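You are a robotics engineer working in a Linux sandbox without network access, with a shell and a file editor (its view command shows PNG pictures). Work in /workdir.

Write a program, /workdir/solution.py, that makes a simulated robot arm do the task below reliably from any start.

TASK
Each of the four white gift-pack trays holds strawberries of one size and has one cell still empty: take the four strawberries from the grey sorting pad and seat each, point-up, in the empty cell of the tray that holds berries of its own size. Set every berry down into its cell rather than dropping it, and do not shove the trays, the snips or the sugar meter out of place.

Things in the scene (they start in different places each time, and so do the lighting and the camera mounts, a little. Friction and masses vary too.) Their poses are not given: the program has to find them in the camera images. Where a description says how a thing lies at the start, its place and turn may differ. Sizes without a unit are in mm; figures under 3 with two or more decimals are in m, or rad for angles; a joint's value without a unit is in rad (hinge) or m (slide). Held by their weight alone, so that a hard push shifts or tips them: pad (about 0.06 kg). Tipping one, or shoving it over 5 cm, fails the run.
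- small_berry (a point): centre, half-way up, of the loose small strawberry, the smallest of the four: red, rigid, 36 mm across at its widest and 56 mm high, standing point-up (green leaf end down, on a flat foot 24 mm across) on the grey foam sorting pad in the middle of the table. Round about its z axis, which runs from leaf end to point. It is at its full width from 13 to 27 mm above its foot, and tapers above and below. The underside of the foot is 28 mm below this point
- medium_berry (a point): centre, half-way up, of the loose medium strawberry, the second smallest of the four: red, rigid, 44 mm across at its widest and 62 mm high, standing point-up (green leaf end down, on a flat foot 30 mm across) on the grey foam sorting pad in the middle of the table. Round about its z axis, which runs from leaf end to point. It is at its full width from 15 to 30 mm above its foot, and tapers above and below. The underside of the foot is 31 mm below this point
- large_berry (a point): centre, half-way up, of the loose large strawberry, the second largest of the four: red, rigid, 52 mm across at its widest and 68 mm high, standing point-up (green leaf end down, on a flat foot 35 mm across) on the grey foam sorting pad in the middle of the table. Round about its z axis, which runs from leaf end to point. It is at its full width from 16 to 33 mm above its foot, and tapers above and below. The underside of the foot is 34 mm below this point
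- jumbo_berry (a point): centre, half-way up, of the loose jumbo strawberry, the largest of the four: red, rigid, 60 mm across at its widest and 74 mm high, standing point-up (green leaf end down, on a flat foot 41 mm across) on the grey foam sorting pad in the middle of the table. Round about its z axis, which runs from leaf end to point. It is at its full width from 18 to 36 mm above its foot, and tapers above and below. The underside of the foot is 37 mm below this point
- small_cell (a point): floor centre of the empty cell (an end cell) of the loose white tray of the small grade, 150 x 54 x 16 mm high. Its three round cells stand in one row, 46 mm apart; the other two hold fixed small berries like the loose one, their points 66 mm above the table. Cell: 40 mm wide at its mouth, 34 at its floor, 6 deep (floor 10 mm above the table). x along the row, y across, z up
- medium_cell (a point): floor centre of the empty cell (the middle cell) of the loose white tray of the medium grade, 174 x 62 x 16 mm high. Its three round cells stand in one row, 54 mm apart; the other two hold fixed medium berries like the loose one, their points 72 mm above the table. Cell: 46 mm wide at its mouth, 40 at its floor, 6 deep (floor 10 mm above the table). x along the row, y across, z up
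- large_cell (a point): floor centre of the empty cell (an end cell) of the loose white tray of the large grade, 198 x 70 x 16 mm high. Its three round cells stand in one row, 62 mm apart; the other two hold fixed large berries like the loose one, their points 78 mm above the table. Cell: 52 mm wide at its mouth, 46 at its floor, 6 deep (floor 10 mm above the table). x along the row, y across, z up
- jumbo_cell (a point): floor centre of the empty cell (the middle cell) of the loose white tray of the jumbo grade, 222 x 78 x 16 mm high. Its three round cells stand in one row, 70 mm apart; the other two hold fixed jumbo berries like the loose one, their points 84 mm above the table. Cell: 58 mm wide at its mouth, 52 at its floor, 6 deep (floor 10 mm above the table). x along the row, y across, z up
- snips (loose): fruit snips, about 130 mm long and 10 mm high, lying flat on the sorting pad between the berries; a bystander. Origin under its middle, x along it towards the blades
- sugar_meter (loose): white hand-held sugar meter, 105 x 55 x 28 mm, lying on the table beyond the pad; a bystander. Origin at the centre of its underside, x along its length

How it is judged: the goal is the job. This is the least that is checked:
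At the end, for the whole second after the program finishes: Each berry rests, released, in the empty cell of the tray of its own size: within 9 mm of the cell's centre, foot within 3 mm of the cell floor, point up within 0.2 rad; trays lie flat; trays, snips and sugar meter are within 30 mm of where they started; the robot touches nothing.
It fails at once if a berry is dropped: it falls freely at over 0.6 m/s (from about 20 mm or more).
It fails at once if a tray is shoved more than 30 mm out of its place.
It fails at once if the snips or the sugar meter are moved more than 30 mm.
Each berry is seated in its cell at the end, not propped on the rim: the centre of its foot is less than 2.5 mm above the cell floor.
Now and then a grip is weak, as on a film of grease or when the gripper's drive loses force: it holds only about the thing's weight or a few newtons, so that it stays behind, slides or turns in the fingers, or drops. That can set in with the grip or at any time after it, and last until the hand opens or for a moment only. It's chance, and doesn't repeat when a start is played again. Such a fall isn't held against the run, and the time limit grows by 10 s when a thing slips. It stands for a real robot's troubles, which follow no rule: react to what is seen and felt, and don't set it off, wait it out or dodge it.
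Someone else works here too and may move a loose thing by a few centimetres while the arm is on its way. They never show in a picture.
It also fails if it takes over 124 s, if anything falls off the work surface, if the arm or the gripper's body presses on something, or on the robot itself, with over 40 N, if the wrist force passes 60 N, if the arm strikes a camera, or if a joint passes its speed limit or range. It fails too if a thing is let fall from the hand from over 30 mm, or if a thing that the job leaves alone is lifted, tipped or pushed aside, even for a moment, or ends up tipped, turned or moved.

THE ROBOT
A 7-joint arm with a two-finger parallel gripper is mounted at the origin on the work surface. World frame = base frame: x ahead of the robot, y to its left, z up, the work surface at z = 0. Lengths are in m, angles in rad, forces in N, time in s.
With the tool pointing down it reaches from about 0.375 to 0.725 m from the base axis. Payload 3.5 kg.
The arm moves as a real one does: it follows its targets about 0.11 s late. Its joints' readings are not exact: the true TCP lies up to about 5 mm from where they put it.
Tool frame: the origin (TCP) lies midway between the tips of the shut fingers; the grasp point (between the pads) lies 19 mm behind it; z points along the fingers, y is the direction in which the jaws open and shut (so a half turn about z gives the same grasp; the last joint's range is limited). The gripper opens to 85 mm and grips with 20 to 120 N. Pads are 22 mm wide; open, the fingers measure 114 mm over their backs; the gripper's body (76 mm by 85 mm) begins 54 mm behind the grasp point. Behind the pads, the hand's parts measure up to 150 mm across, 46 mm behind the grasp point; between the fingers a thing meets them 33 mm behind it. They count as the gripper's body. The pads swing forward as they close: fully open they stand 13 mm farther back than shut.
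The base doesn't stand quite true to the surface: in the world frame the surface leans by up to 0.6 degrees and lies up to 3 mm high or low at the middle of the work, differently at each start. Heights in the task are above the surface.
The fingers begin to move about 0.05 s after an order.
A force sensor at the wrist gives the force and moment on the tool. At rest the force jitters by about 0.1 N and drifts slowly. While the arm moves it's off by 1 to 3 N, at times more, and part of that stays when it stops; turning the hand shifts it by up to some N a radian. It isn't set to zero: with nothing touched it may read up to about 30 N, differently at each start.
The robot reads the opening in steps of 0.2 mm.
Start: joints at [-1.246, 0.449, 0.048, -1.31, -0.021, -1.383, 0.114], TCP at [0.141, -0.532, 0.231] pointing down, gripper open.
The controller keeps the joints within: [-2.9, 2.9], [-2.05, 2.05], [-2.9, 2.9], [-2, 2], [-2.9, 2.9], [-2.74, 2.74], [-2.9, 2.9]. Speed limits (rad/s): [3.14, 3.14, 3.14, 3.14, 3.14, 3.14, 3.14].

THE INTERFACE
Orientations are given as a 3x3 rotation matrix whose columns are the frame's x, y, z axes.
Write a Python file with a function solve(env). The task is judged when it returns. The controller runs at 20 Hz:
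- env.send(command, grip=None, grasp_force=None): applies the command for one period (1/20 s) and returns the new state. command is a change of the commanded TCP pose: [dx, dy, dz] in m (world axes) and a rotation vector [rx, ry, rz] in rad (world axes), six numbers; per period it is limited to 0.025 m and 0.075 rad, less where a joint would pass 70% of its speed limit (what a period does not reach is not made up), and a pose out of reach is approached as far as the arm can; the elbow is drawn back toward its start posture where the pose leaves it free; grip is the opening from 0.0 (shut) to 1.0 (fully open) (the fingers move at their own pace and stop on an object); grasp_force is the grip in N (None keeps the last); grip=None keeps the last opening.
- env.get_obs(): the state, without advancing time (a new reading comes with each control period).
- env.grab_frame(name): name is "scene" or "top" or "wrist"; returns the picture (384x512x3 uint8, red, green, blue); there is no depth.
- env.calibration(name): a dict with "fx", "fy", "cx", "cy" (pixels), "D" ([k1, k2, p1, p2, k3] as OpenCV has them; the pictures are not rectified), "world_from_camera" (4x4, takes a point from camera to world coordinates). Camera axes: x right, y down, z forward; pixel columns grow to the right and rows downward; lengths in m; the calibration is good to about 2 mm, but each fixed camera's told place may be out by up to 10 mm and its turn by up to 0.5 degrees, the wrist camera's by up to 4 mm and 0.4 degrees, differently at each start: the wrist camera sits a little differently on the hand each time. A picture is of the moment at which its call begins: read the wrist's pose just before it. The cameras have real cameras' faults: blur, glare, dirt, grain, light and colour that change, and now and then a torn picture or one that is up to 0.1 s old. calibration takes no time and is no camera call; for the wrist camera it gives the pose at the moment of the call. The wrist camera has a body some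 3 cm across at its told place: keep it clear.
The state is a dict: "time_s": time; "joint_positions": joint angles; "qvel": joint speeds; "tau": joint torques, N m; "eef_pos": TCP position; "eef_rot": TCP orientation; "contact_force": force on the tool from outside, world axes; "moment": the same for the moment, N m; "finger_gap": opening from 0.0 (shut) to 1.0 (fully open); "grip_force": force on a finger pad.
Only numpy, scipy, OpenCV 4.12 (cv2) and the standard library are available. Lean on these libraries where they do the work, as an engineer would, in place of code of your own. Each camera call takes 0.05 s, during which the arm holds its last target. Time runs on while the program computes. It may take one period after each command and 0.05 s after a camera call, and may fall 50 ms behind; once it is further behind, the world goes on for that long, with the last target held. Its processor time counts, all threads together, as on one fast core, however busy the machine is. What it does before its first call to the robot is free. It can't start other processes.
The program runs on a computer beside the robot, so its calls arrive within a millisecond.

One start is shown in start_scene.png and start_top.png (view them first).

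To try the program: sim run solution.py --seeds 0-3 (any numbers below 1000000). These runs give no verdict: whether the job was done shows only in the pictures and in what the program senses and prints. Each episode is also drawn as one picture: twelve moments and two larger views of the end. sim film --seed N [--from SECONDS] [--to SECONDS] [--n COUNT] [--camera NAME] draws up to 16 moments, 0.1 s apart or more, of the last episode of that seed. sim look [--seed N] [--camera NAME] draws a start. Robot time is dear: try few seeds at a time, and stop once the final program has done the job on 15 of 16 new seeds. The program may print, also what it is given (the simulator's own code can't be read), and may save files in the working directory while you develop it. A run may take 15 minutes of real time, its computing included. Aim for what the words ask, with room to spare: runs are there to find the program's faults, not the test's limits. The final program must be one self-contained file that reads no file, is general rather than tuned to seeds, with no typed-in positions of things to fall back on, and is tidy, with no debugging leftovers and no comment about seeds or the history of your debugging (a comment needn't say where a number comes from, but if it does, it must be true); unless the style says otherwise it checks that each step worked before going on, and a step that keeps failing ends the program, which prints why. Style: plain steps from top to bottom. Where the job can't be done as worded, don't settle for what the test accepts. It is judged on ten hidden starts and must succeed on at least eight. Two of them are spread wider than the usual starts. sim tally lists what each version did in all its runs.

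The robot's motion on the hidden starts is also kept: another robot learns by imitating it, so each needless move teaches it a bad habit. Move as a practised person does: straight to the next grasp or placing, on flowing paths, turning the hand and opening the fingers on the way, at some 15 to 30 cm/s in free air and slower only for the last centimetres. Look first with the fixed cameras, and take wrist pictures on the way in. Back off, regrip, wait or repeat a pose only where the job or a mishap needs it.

View /workdir/start_scene.png

View /workdir/start_top.png

```bash
cd /workdir; ls -la; sim --help; sim run --help; sim look --help; sim film --help; nproc; python3 -c "import cv2,scipy,numpy;print(cv2.__version__,scipy.__version__,numpy.__version__)"
```

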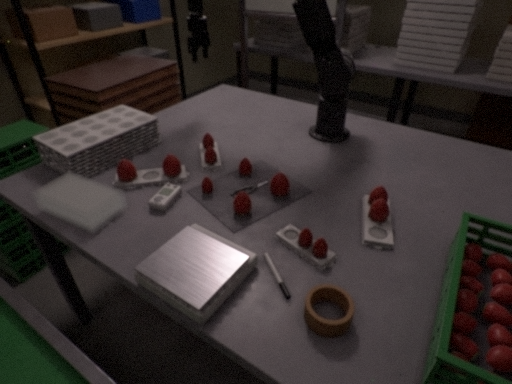

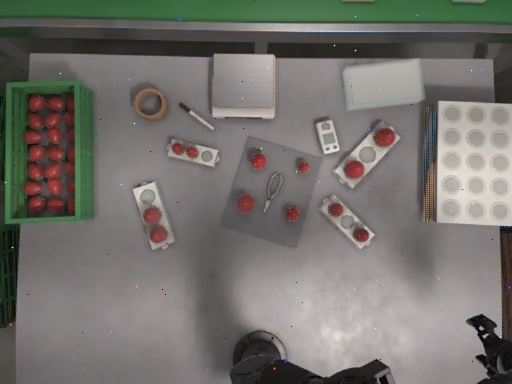

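```text
total 528
drwxr-xr-x  3 agent agent   4096 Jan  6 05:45 .
drwxr-xr-x 23 root  root    4096 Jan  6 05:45 ..
drwxr-xr-x  2 agent agent   4096 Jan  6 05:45 pics
-rw-r--r--  1 agent agent 299674 Jan  1  1970 start_scene.png
-rw-r--r--  1 agent agent 223229 Jan  1  1970 start_top.png
usage: sim [-h] {run,look,film,tally} ...

positional arguments:
  {run,look,film,tally}

options:
  -h, --help            show this help message and exit
usage: sim run [-h] [--seeds SEEDS] [--film] program

positional arguments:
  program

options:
  -h, --help     show this help message and exit
  --seeds SEEDS
  --film
usage: sim look [-h] [--seed SEED] [--camera CAMERA]

options:
  -h, --help       show this help message and exit
  --seed SEED
  --camera CAMERA
usage: sim film [-h] [--seed SEED] [--from START] [--to STOP] [--n N]
                [--camera CAMERA]

options:
  -h, --help       show this help message and exit
  --seed SEED
  --from START
  --to STOP
  --n N
  --camera CAMERA
4
4.12.0 1.16.1 2.3.5
```

```bash
cd /workdir; for s in 0 1 2 3 4 5; do sim look --seed $s --camera top; done; sim look --seed 0 --camera wrist; sim look --seed 0; ls -la pics; sim tally
```

```text
picture: /workdir/pics/look_1.png
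picture: /workdir/pics/look_2.png
picture: /workdir/pics/look_3.png
picture: /workdir/pics/look_4.png
picture: /workdir/pics/look_5.png
picture: /workdir/pics/look_6.png
picture: /workdir/pics/look_7.png
picture: /workdir/pics/look_8.png
total 2096
drwxr-xr-x 2 agent agent   4096 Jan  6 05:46 .
drwxr-xr-x 3 agent agent   4096 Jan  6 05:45 ..
-rw-r--r-- 1 agent agent 228478 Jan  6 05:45 look_1.png
-rw-r--r-- 1 agent agent 244727 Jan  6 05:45 look_2.png
-rw-r--r-- 1 agent agent 355985 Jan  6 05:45 look_3.png
-rw-r--r-- 1 agent agent 267989 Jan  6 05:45 look_4.png
-rw-r--r-- 1 agent agent 235916 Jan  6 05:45 look_5.png
-rw-r--r-- 1 agent agent 240886 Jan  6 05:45 look_6.png
-rw-r--r-- 1 agent agent 248072 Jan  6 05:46 look_7.png
-rw-r--r-- 1 agent agent 303642 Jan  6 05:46 look_8.png
no runs yet
```

```bash
cd /workdir; python3 -c "
import cv2,numpy as np
I=[cv2.imread(f'pics/look_{i}.png') for i in range(1,9)]
print([i.shape for i in I])
cv2.imwrite('m.png',np.vstack([np.hstack(I[0:3]),np.hstack(I[3:6]),np.hstack([I[6],I[7],I[7]*0])]))"
```

View /workdir/m.png

```text
[(384, 512, 3), (384, 512, 3), (384, 512, 3), (384, 512, 3), (384, 512, 3), (384, 512, 3), (384, 512, 3), (384, 512, 3)]
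```

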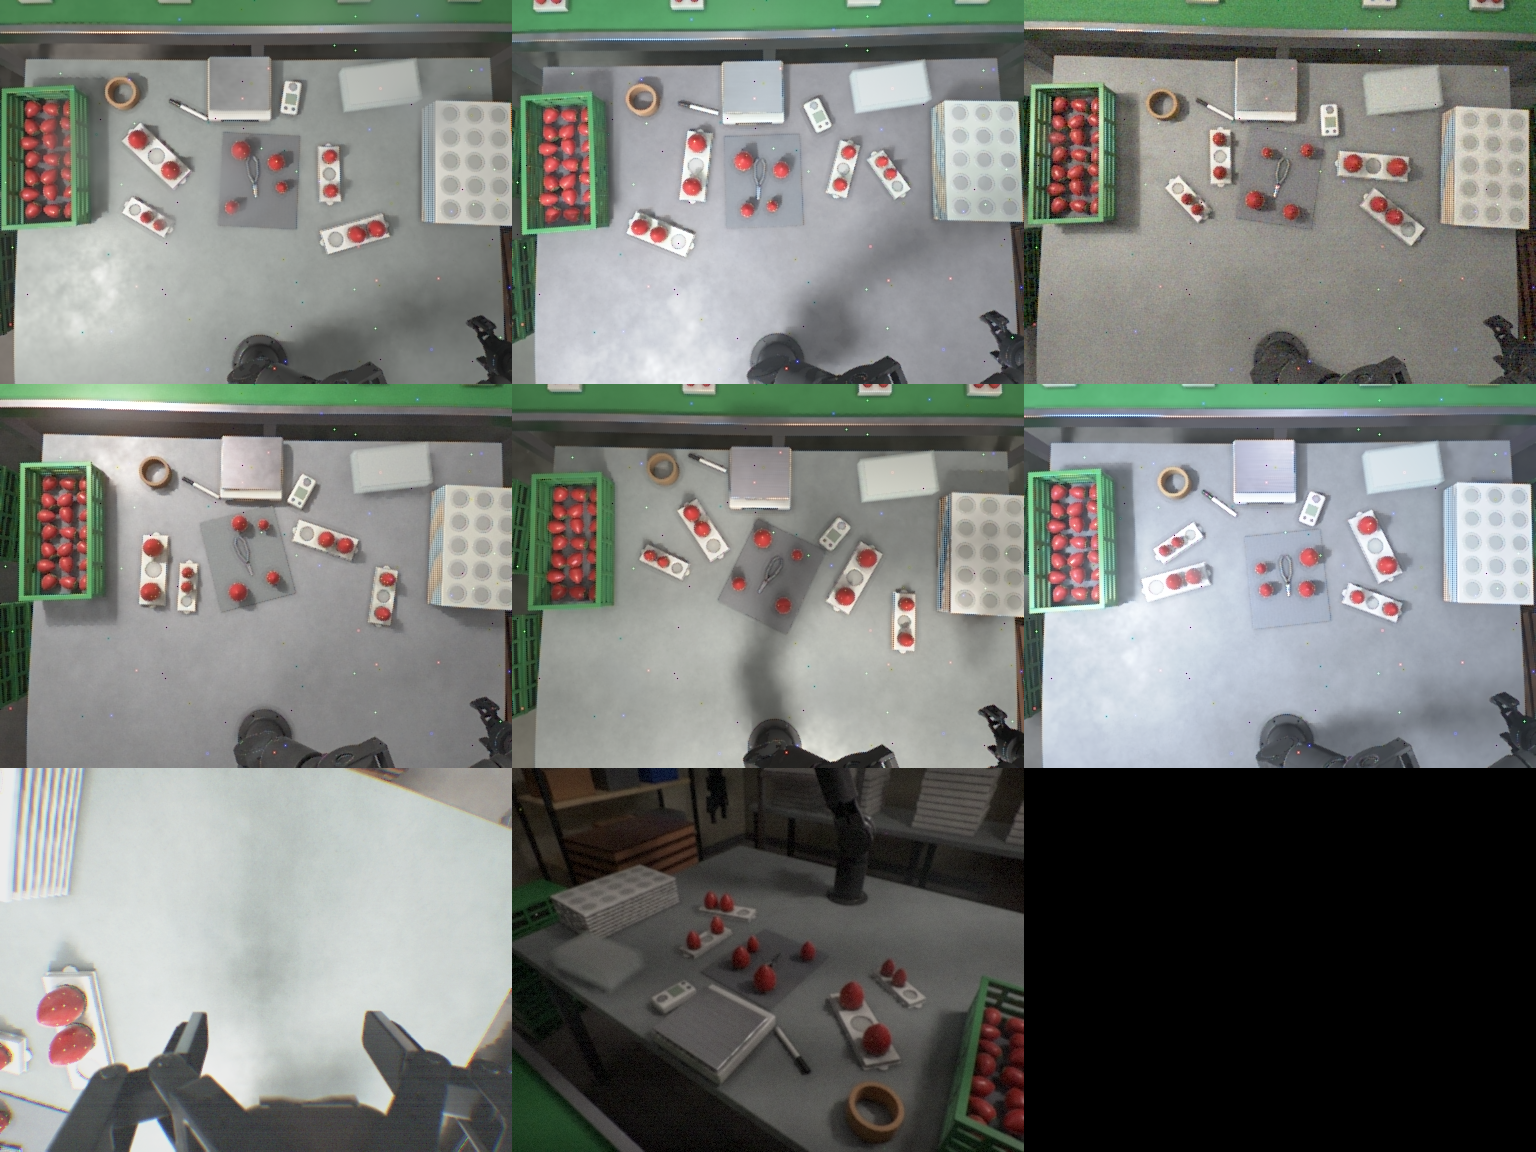

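```bash
cd /workdir; mkdir -p d; cat > probe.py <<'E'
import numpy as np, cv2, pickle, time
from scipy.spatial.transform import Rotation as Rot
def solve(env):
    np.set_printoptions(precision=4,suppress=True)
    o=env.get_obs(); print(o)
    log=[]
    for n in ['top','scene','wrist']:
        print(n,env.calibration(n))
    def shot(n):
        o=env.get_obs(); c=env.calibration(n); im=env.grab_frame(n); log.append((n,o,c,im))
    for n in ['top','scene','top','scene','top','wrist']: shot(n)
    T=np.eye(4);T[:3,:3]=o['eef_rot'];T[:3,3]=o['eef_pos']
    print(np.linalg.inv(T)@env.calibration('wrist')['world_from_camera'])
    p=np.array(o['eef_pos']);R=np.array(o['eef_rot'])
    R0=R.copy()
    tr=[]
    def go(q,yaw,T,grip=None):
        nonlocal p,R
        p0=p.copy();Ra=R.copy();Rb=Rot.from_euler('z',yaw).as_matrix()@R0
        rv=Rot.from_matrix(Rb@Ra.T).as_rotvec()
        n=int(T*20)
        for i in range(1,n+1):
            s=i/n;s=s*s*(3-2*s)
            pn=p0+(np.array(q)-p0)*s;Rn=Rot.from_rotvec(rv*s).as_matrix()@Ra
            o=env.send(np.r_[pn-p,Rot.from_matrix(Rn@R.T).as_rotvec()],grip=grip);p=pn;R=Rn
            tr.append((p.copy(),R.copy(),o))
        for i in range(8):
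            o=env.send(np.zeros(6));tr.append((p.copy(),R.copy(),o))
        print(p,o['eef_pos'],o['joint_positions'],o['contact_force'],o['finger_gap'],o['time_s'])
        shot('wrist')
    go([.42,-.3,.2],0.7,2)
    go([.5,0,.2],1.3,2)
    go([.5,0,.13],1.3,1,0.6)
    shot('top');shot('scene')
    go([.5,.25,.13],1.3,1.5,0.0)
    go([.5,.25,.13],2.3,1.5,1.0)
    pickle.dump((log,tr),open(f'd/probe_{int(time.time()*1000)}.pkl','wb'))
E
sim run probe.py --seeds 0; ls d
```

```text
seed 0: ran (11.95 s)
  peaks (forces smoothed over 0.04 s; joint_speed as a share of its limit): {'wrist_N': 1.23, 'joint_speed': 0.31}
  printed:
    {'time_s': 0.0, 'joint_positions': array([-1.244 ,  0.4513,  0.0505, -1.3124, -0.0211, -1.3819,  0.1144]), 'qvel': array([ 0.0012, -0.0004, -0.0006, -0.0005,  0.0001,  0.0018,  0.0003]), 'tau': array([ -0.0906, -32.3302,  -2.1579,  14.0074,  -1.5414,  -0.0073,
             0.0198]), 'eef_pos': array([ 0.1427, -0.5308,  0.229 ]), 'eef_rot': array([[ 0.2589, -0.9659, -0.0001],
           [-0.9659, -0.2589,  0.0036],
           [-0.0035, -0.0009, -1.    ]]), 'contact_force': array([ 2.2695,  4.285 , -7.1725]), 'moment': array([ 0.1419, -0.0086,  0.0378]), 'grip_force': 0.0, 'finger_gap': 1.0008196721311475}
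    top {'fx': 393.6, 'fy': 393.6, 'cx': 255.58, 'cy': 167.1, 'D': array([ 0.16, -0.22,  0.  ,  0.  ,  0.  ]), 'world_from_camera': array([[-0.0102, -0.9961,  0.0872,  0.4906],
           [-0.9999,  0.0105,  0.0031,  0.0069],
           [-0.004 , -0.0872, -0.9962,  1.2741],
           [ 0.    ,  0.    ,  0.    ,  1.    ]])}
    scene {'fx': 343.84000000000003, 'fy': 343.68000000000006, 'cx': 256.3, 'cy': 191.82, 'D': array([-0.028 ,  0.0185,  0.    ,  0.    ,  0.    ]), 'world_from_camera': array([[-0.5697,  0.4812, -0.6662,  1.2148],
           [ 0.8217,  0.3493, -0.4504,  0.4553],
           [ 0.016 , -0.804 , -0.5944,  0.6203],
           [ 0.    ,  0.    ,  0.    ,  1.    ]])}
    wrist {'fx': 266.9866666666667, 'fy': 270.7733333333333, 'cx': 255.5, 'cy': 191.5, 'D': array([-0.0428, -0.001 ,  0.    ,  0.    ,  0.    ]), 'world_from_camera': array([[-0.9659, -0.2474, -0.0762,  0.1759],
           [-0.2589,  0.9224,  0.2866, -0.6004],
           [-0.0006,  0.2965, -0.955 ,  0.3711],
           [ 0.    ,  0.    ,  0.    ,  1.    ]])}
    [[ 0.0003 -0.9561 -0.2932  0.0753]
     [ 1.      0.0002  0.0003 -0.0143]
     [-0.0003 -0.2932  0.9561 -0.1424]
     [ 0.      0.      0.      1.    ]]
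    [ 0.42 -0.3   0.2 ] [ 0.4182 -0.3012  0.2023] [-0.6585  0.3577  0.1886 -1.5209 -0.0693 -1.2686  0.151 ] [ 1.1841  4.2096 -7.4332] 1.0008196721311475 2.7
    [0.5 0.  0.2] [ 0.4981 -0.0011  0.2023] [-0.072   0.3118  0.2324 -1.5859 -0.0749 -1.2526  0.185 ] [ 0.2435  3.3893 -7.4416] 1.0008196721311475 5.15
    [0.5  0.   0.13] [ 0.497  -0.001   0.1316] [ 0.0166  0.3959  0.1188 -1.6739 -0.052  -1.0769  0.163 ] [ 0.4006  3.3591 -7.2036] 0.6004918032786886 6.6
    [0.5  0.25 0.13] [0.4982 0.249  0.1324] [ 0.4644  0.5194  0.1418 -1.4773 -0.0773 -1.1502  0.6314] [ 0.5142  3.2556 -7.3137] 0.0 8.65
    [0.5  0.25 0.13] [0.4975 0.2486 0.1319] [ 0.4089  0.5069  0.2212 -1.4989 -0.117  -1.1503 -0.3375] [ 0.7814  1.8735 -7.0833] 1.0008196721311475 10.6
seed 0 drawn, picture: /workdir/pics/film_1_0.png
1 run
probe_1799214413718.pkl
```

```bash
cd /workdir; python3 -c "
import cv2,numpy as np,pickle,glob
np.set_printoptions(precision=4,suppress=True,linewidth=200)
log,tr=pickle.load(open(glob.glob('d/probe*')[0],'rb'))
I=[l[3][...,::-1] for l in log if l[0]=='wrist'][1:]+[log[-4][3][...,::-1]]
I=[cv2.resize(i,None,fx=1.5,fy=1.5,interpolation=cv2.INTER_CUBIC) for i in I]
cv2.imwrite('m.png',np.vstack([np.hstack(I[0:2]),np.hstack(I[2:4]),np.hstack(I[4:6])]))
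cv2.imwrite('m2.png',cv2.resize(log[0][3][90:290,100:420,::-1],None,fx=4,fy=4,interpolation=cv2.INTER_CUBIC))
for p,R,o in tr[::3]: print(o['time_s'],p,(o['eef_pos']-p)*1000,o['contact_force'],round(o['finger_gap'],3),o['grip_force'])
"
```

View /workdir/m.png

View /workdir/m2.png

View /workdir/pics/film_1_0.png

```text
0.35 [ 0.1432 -0.5303  0.2289] [-0.3389 -0.381   0.0537] [ 2.2936  4.3639 -7.0969] 1.001 0.0
0.5 [ 0.1505 -0.5243  0.2282] [-7.7658 -5.6362  0.6384] [ 2.2458  4.0953 -7.1271] 1.001 0.0
0.65 [ 0.1652 -0.512   0.2266] [-13.9813 -10.0449   2.2003] [ 1.7517  5.1058 -7.0731] 1.001 0.0
0.8 [ 0.186  -0.4947  0.2244] [-16.6506 -12.9938   3.362 ] [ 1.2238  4.3696 -7.9558] 1.001 0.0
0.95 [ 0.2115 -0.4735  0.2218] [-19.0701 -15.3506   4.0326] [ 1.153   3.2013 -8.1329] 1.001 0.0
1.1 [ 0.2403 -0.4495  0.2188] [-21.0203 -17.0791   4.361 ] [ 1.8855  4.1562 -7.5659] 1.001 0.0
1.25 [ 0.271  -0.424   0.2156] [-22.1395 -18.0311   4.5451] [ 1.2642  4.4555 -7.125 ] 1.001 0.0
1.4 [ 0.3021 -0.3981  0.2123] [-22.2481 -18.102    4.6094] [ 1.5814  6.0843 -7.8537] 1.001 0.0
1.55 [ 0.3323 -0.373   0.2092] [-20.4384 -16.5338   4.5517] [ 1.1897  5.3012 -6.7927] 1.001 0.0
1.7 [ 0.3601 -0.3498  0.2063] [-18.6021 -14.6825   4.701 ] [ 1.4778  4.536  -7.4526] 1.001 0.0
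1.85 [ 0.3842 -0.3298  0.2037] [-16.3576 -12.1378   5.5976] [ 2.2831  3.9202 -7.6466] 1.001 0.0
2.0 [ 0.4032 -0.314   0.2018] [-13.8693  -8.3904   4.3393] [ 1.6006  4.3431 -6.9921] 1.001 0.0
2.15 [ 0.4156 -0.3037  0.2005] [-9.5085 -5.8483  3.6039] [ 0.8769  5.0118 -7.7111] 1.001 0.0
2.3 [ 0.42 -0.3   0.2 ] [-3.7998 -1.9013  2.6843] [ 1.294   5.0686 -6.7536] 1.001 0.0
2.45 [ 0.42 -0.3   0.2 ] [-1.6012 -0.8722  2.4167] [ 1.0256  4.2786 -7.434 ] 1.001 0.0
2.6 [ 0.42 -0.3   0.2 ] [-1.8099 -1.2163  2.3631] [ 1.0937  4.0485 -7.3277] 1.001 0.0
2.8 [ 0.4201 -0.2994  0.2   ] [-1.9778 -1.706   2.3277] [ 1.3178  4.0898 -7.4975] 1.001 0.0
2.95 [ 0.4222 -0.2916  0.2   ] [-3.8689 -8.3027  2.303 ] [ 1.3742  4.1116 -7.0445] 1.001 0.0
3.1 [ 0.4265 -0.2757  0.2   ] [ -6.7517 -14.7157   1.675 ] [ 1.7227  4.7575 -6.8157] 1.001 0.0
3.25 [ 0.4325 -0.2531  0.2   ] [ -5.7642 -16.4546   1.9667] [ 1.2091  3.6309 -6.7806] 1.001 0.0
3.4 [ 0.4399 -0.2255  0.2   ] [ -6.9681 -20.0155   2.2794] [ 0.0479  2.8049 -6.5284] 1.001 0.0
3.55 [ 0.4482 -0.1944  0.2   ] [ -7.4018 -22.0769   2.38  ] [ 1.4867  2.7042 -8.4502] 1.001 0.0
3.7 [ 0.457  -0.1612  0.2   ] [ -7.6352 -22.9406   2.3588] [ 0.7564  3.0047 -6.6609] 1.001 0.0
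3.85 [ 0.466  -0.1276  0.2   ] [ -7.5968 -22.6013   2.3405] [ 2.0514  3.4886 -6.9289] 1.001 0.0
4.0 [ 0.4747 -0.0949  0.2   ] [ -7.0381 -20.055    2.3519] [-0.2313  5.3122 -7.5117] 1.001 0.0
4.15 [ 0.4827 -0.0648  0.2   ] [ -7.1027 -18.3383   2.4509] [ 1.2273  2.3894 -7.7755] 1.001 0.0
4.3 [ 0.4897 -0.0387  0.2   ] [ -7.1298 -15.4228   2.781 ] [ 0.961   3.2777 -6.54  ] 1.001 0.0
4.45 [ 0.4951 -0.0182  0.2   ] [ -6.2059 -11.751    2.8866] [ 1.141   4.5054 -8.0809] 1.001 0.0
4.6 [ 0.4987 -0.0048  0.2   ] [-4.5399 -7.9868  2.6442] [ 1.0534  3.9988 -7.2452] 1.001 0.0
4.75 [0.5 0.  0.2] [-2.6721 -1.9151  2.3814] [ 0.3131  3.305  -6.8791] 1.001 0.0
4.9 [0.5 0.  0.2] [-1.8941 -0.9765  2.3896] [ 0.5566  3.358  -7.265 ] 1.001 0.0
5.05 [0.5 0.  0.2] [-1.9224 -1.1631  2.3424] [ 0.3442  3.3955 -7.3222] 1.001 0.0
5.25 [0.5    0.     0.1995] [-1.94   -1.0647  2.8248] [ 0.3699  3.177  -7.2067] 1.001 0.0
5.4 [0.5    0.     0.1927] [-2.1313 -1.1271  8.0172] [-0.0719  3.8608 -7.3813] 0.775 0.0
5.55 [0.5    0.     0.1803] [-0.9548 -0.8572 11.6728] [ 0.4195  3.8202 -6.0512] 0.6 0.0
5.7 [0.5   0.    0.165] [-1.5065 -0.8819 12.8646] [ 0.5302  3.0739 -6.541 ] 0.6 0.0
5.85 [0.5    0.     0.1497] [-1.7857 -0.8895 12.4634] [ 0.7366  3.1183 -7.4158] 0.6 0.0
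6.0 [0.5    0.     0.1373] [-1.9356 -0.8993 10.3182] [ 1.288  4.06  -6.678] 0.6 0.0
6.15 [0.5    0.     0.1305] [-2.0229 -0.9058  6.3517] [ 0.2549  3.6286 -7.0687] 0.6 0.0
6.3 [0.5  0.   0.13] [-2.0161 -0.9188  2.5876] [ 0.3998  3.2465 -7.2877] 0.6 0.0
6.45 [0.5  0.   0.13] [-2.7445 -0.9998  1.8359] [ 0.4993  3.6146 -7.2381] 0.6 0.0
6.6 [0.5  0.   0.13] [-3.0079 -1.0249  1.6323] [ 0.4006  3.3591 -7.2036] 0.6 0.0
6.9 [0.5   0.007 0.13 ] [-2.1385 -7.4422  2.1669] [ 0.2041  3.4359 -6.7004] 0.445 0.0
7.05 [0.5   0.026 0.13 ] [ -2.8728 -18.1015   2.3619] [ 0.4152  2.1134 -6.5827] 0.182 0.0
7.2 [0.5   0.054 0.13 ] [ -2.5517 -20.251    2.2644] [-0.1001  3.216  -6.8551] 0.0 0.0
7.35 [0.5   0.088 0.13 ] [ -2.0631 -24.1811   2.2219] [ 1.4991  3.0019 -6.2653] 0.0 0.0
7.5 [0.5   0.125 0.13 ] [ -2.0582 -25.8858   2.2298] [ 0.109   3.7339 -6.9091] 0.0 0.0
7.65 [0.5   0.162 0.13 ] [ -2.1542 -25.4308   2.2267] [-0.7206  2.8497 -7.6484] 0.0 0.0
7.8 [0.5   0.196 0.13 ] [ -2.8629 -21.1187   2.1973] [ 0.3297  5.3663 -6.9376] 0.0 0.0
7.95 [0.5   0.224 0.13 ] [ -2.2271 -16.4744   2.1728] [-0.0497  4.0971 -6.6245] 0.0 0.0
8.1 [0.5   0.243 0.13 ] [ -2.5255 -10.4878   2.1553] [ 0.48    3.9348 -6.6861] 0.0 0.0
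8.25 [0.5  0.25 0.13] [-2.4646 -3.1577  2.1676] [ 0.7234  3.2988 -7.2062] 0.0 0.0
8.4 [0.5  0.25 0.13] [-2.1457  0.0318  2.2782] [ 0.4642  3.2472 -6.7682] 0.0 0.0
8.55 [0.5  0.25 0.13] [-1.7993 -0.8736  2.3699] [ 0.518   3.396  -7.2517] 0.0 0.0
8.75 [0.5  0.25 0.13] [-1.8389 -1.0077  2.3435] [ 0.5739  3.5068 -7.2134] 0.0 0.0
8.9 [0.5  0.25 0.13] [-1.8914 -0.9715  2.3288] [ 0.4624  3.1743 -7.3215] 0.244 0.0
9.05 [0.5  0.25 0.13] [-1.7845 -0.528   2.255 ] [-0.2652  2.7574 -6.8928] 0.507 0.0
9.2 [0.5  0.25 0.13] [-1.2761  0.0433  1.7146] [ 0.5489  2.4686 -7.5371] 0.764 0.0
9.35 [0.5  0.25 0.13] [-1.4192 -0.0044  1.1432] [ 0.7883  3.0001 -7.2299] 0.993 0.0
9.5 [0.5  0.25 0.13] [-1.441  -0.021   1.1074] [-0.1752  2.8533 -6.9536] 1.001 0.0
9.65 [0.5  0.25 0.13] [-1.4379 -0.0328  1.1025] [ 1.1304  1.7602 -6.9691] 1.001 0.0
9.8 [0.5  0.25 0.13] [-1.4212 -0.0333  1.0997] [ 0.3097  2.4427 -6.9092] 1.001 0.0
9.95 [0.5  0.25 0.13] [-1.3995 -0.0304  1.0989] [ 0.0957  2.4799 -7.5673] 1.001 0.0
10.1 [0.5  0.25 0.13] [-1.3878 -0.0309  1.1003] [ 0.9666  2.1137 -7.1657] 1.001 0.0
10.25 [0.5  0.25 0.13] [-1.3977 -0.1708  1.1139] [ 0.0343  2.1532 -7.1649] 1.001 0.0
10.4 [0.5  0.25 0.13] [-2.0545 -1.1271  1.1831] [ 0.4036  2.0729 -7.0732] 1.001 0.0
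10.55 [0.5  0.25 0.13] [-2.6203 -1.484   1.4888] [ 0.6973  1.9711 -7.066 ] 1.001 0.0
```

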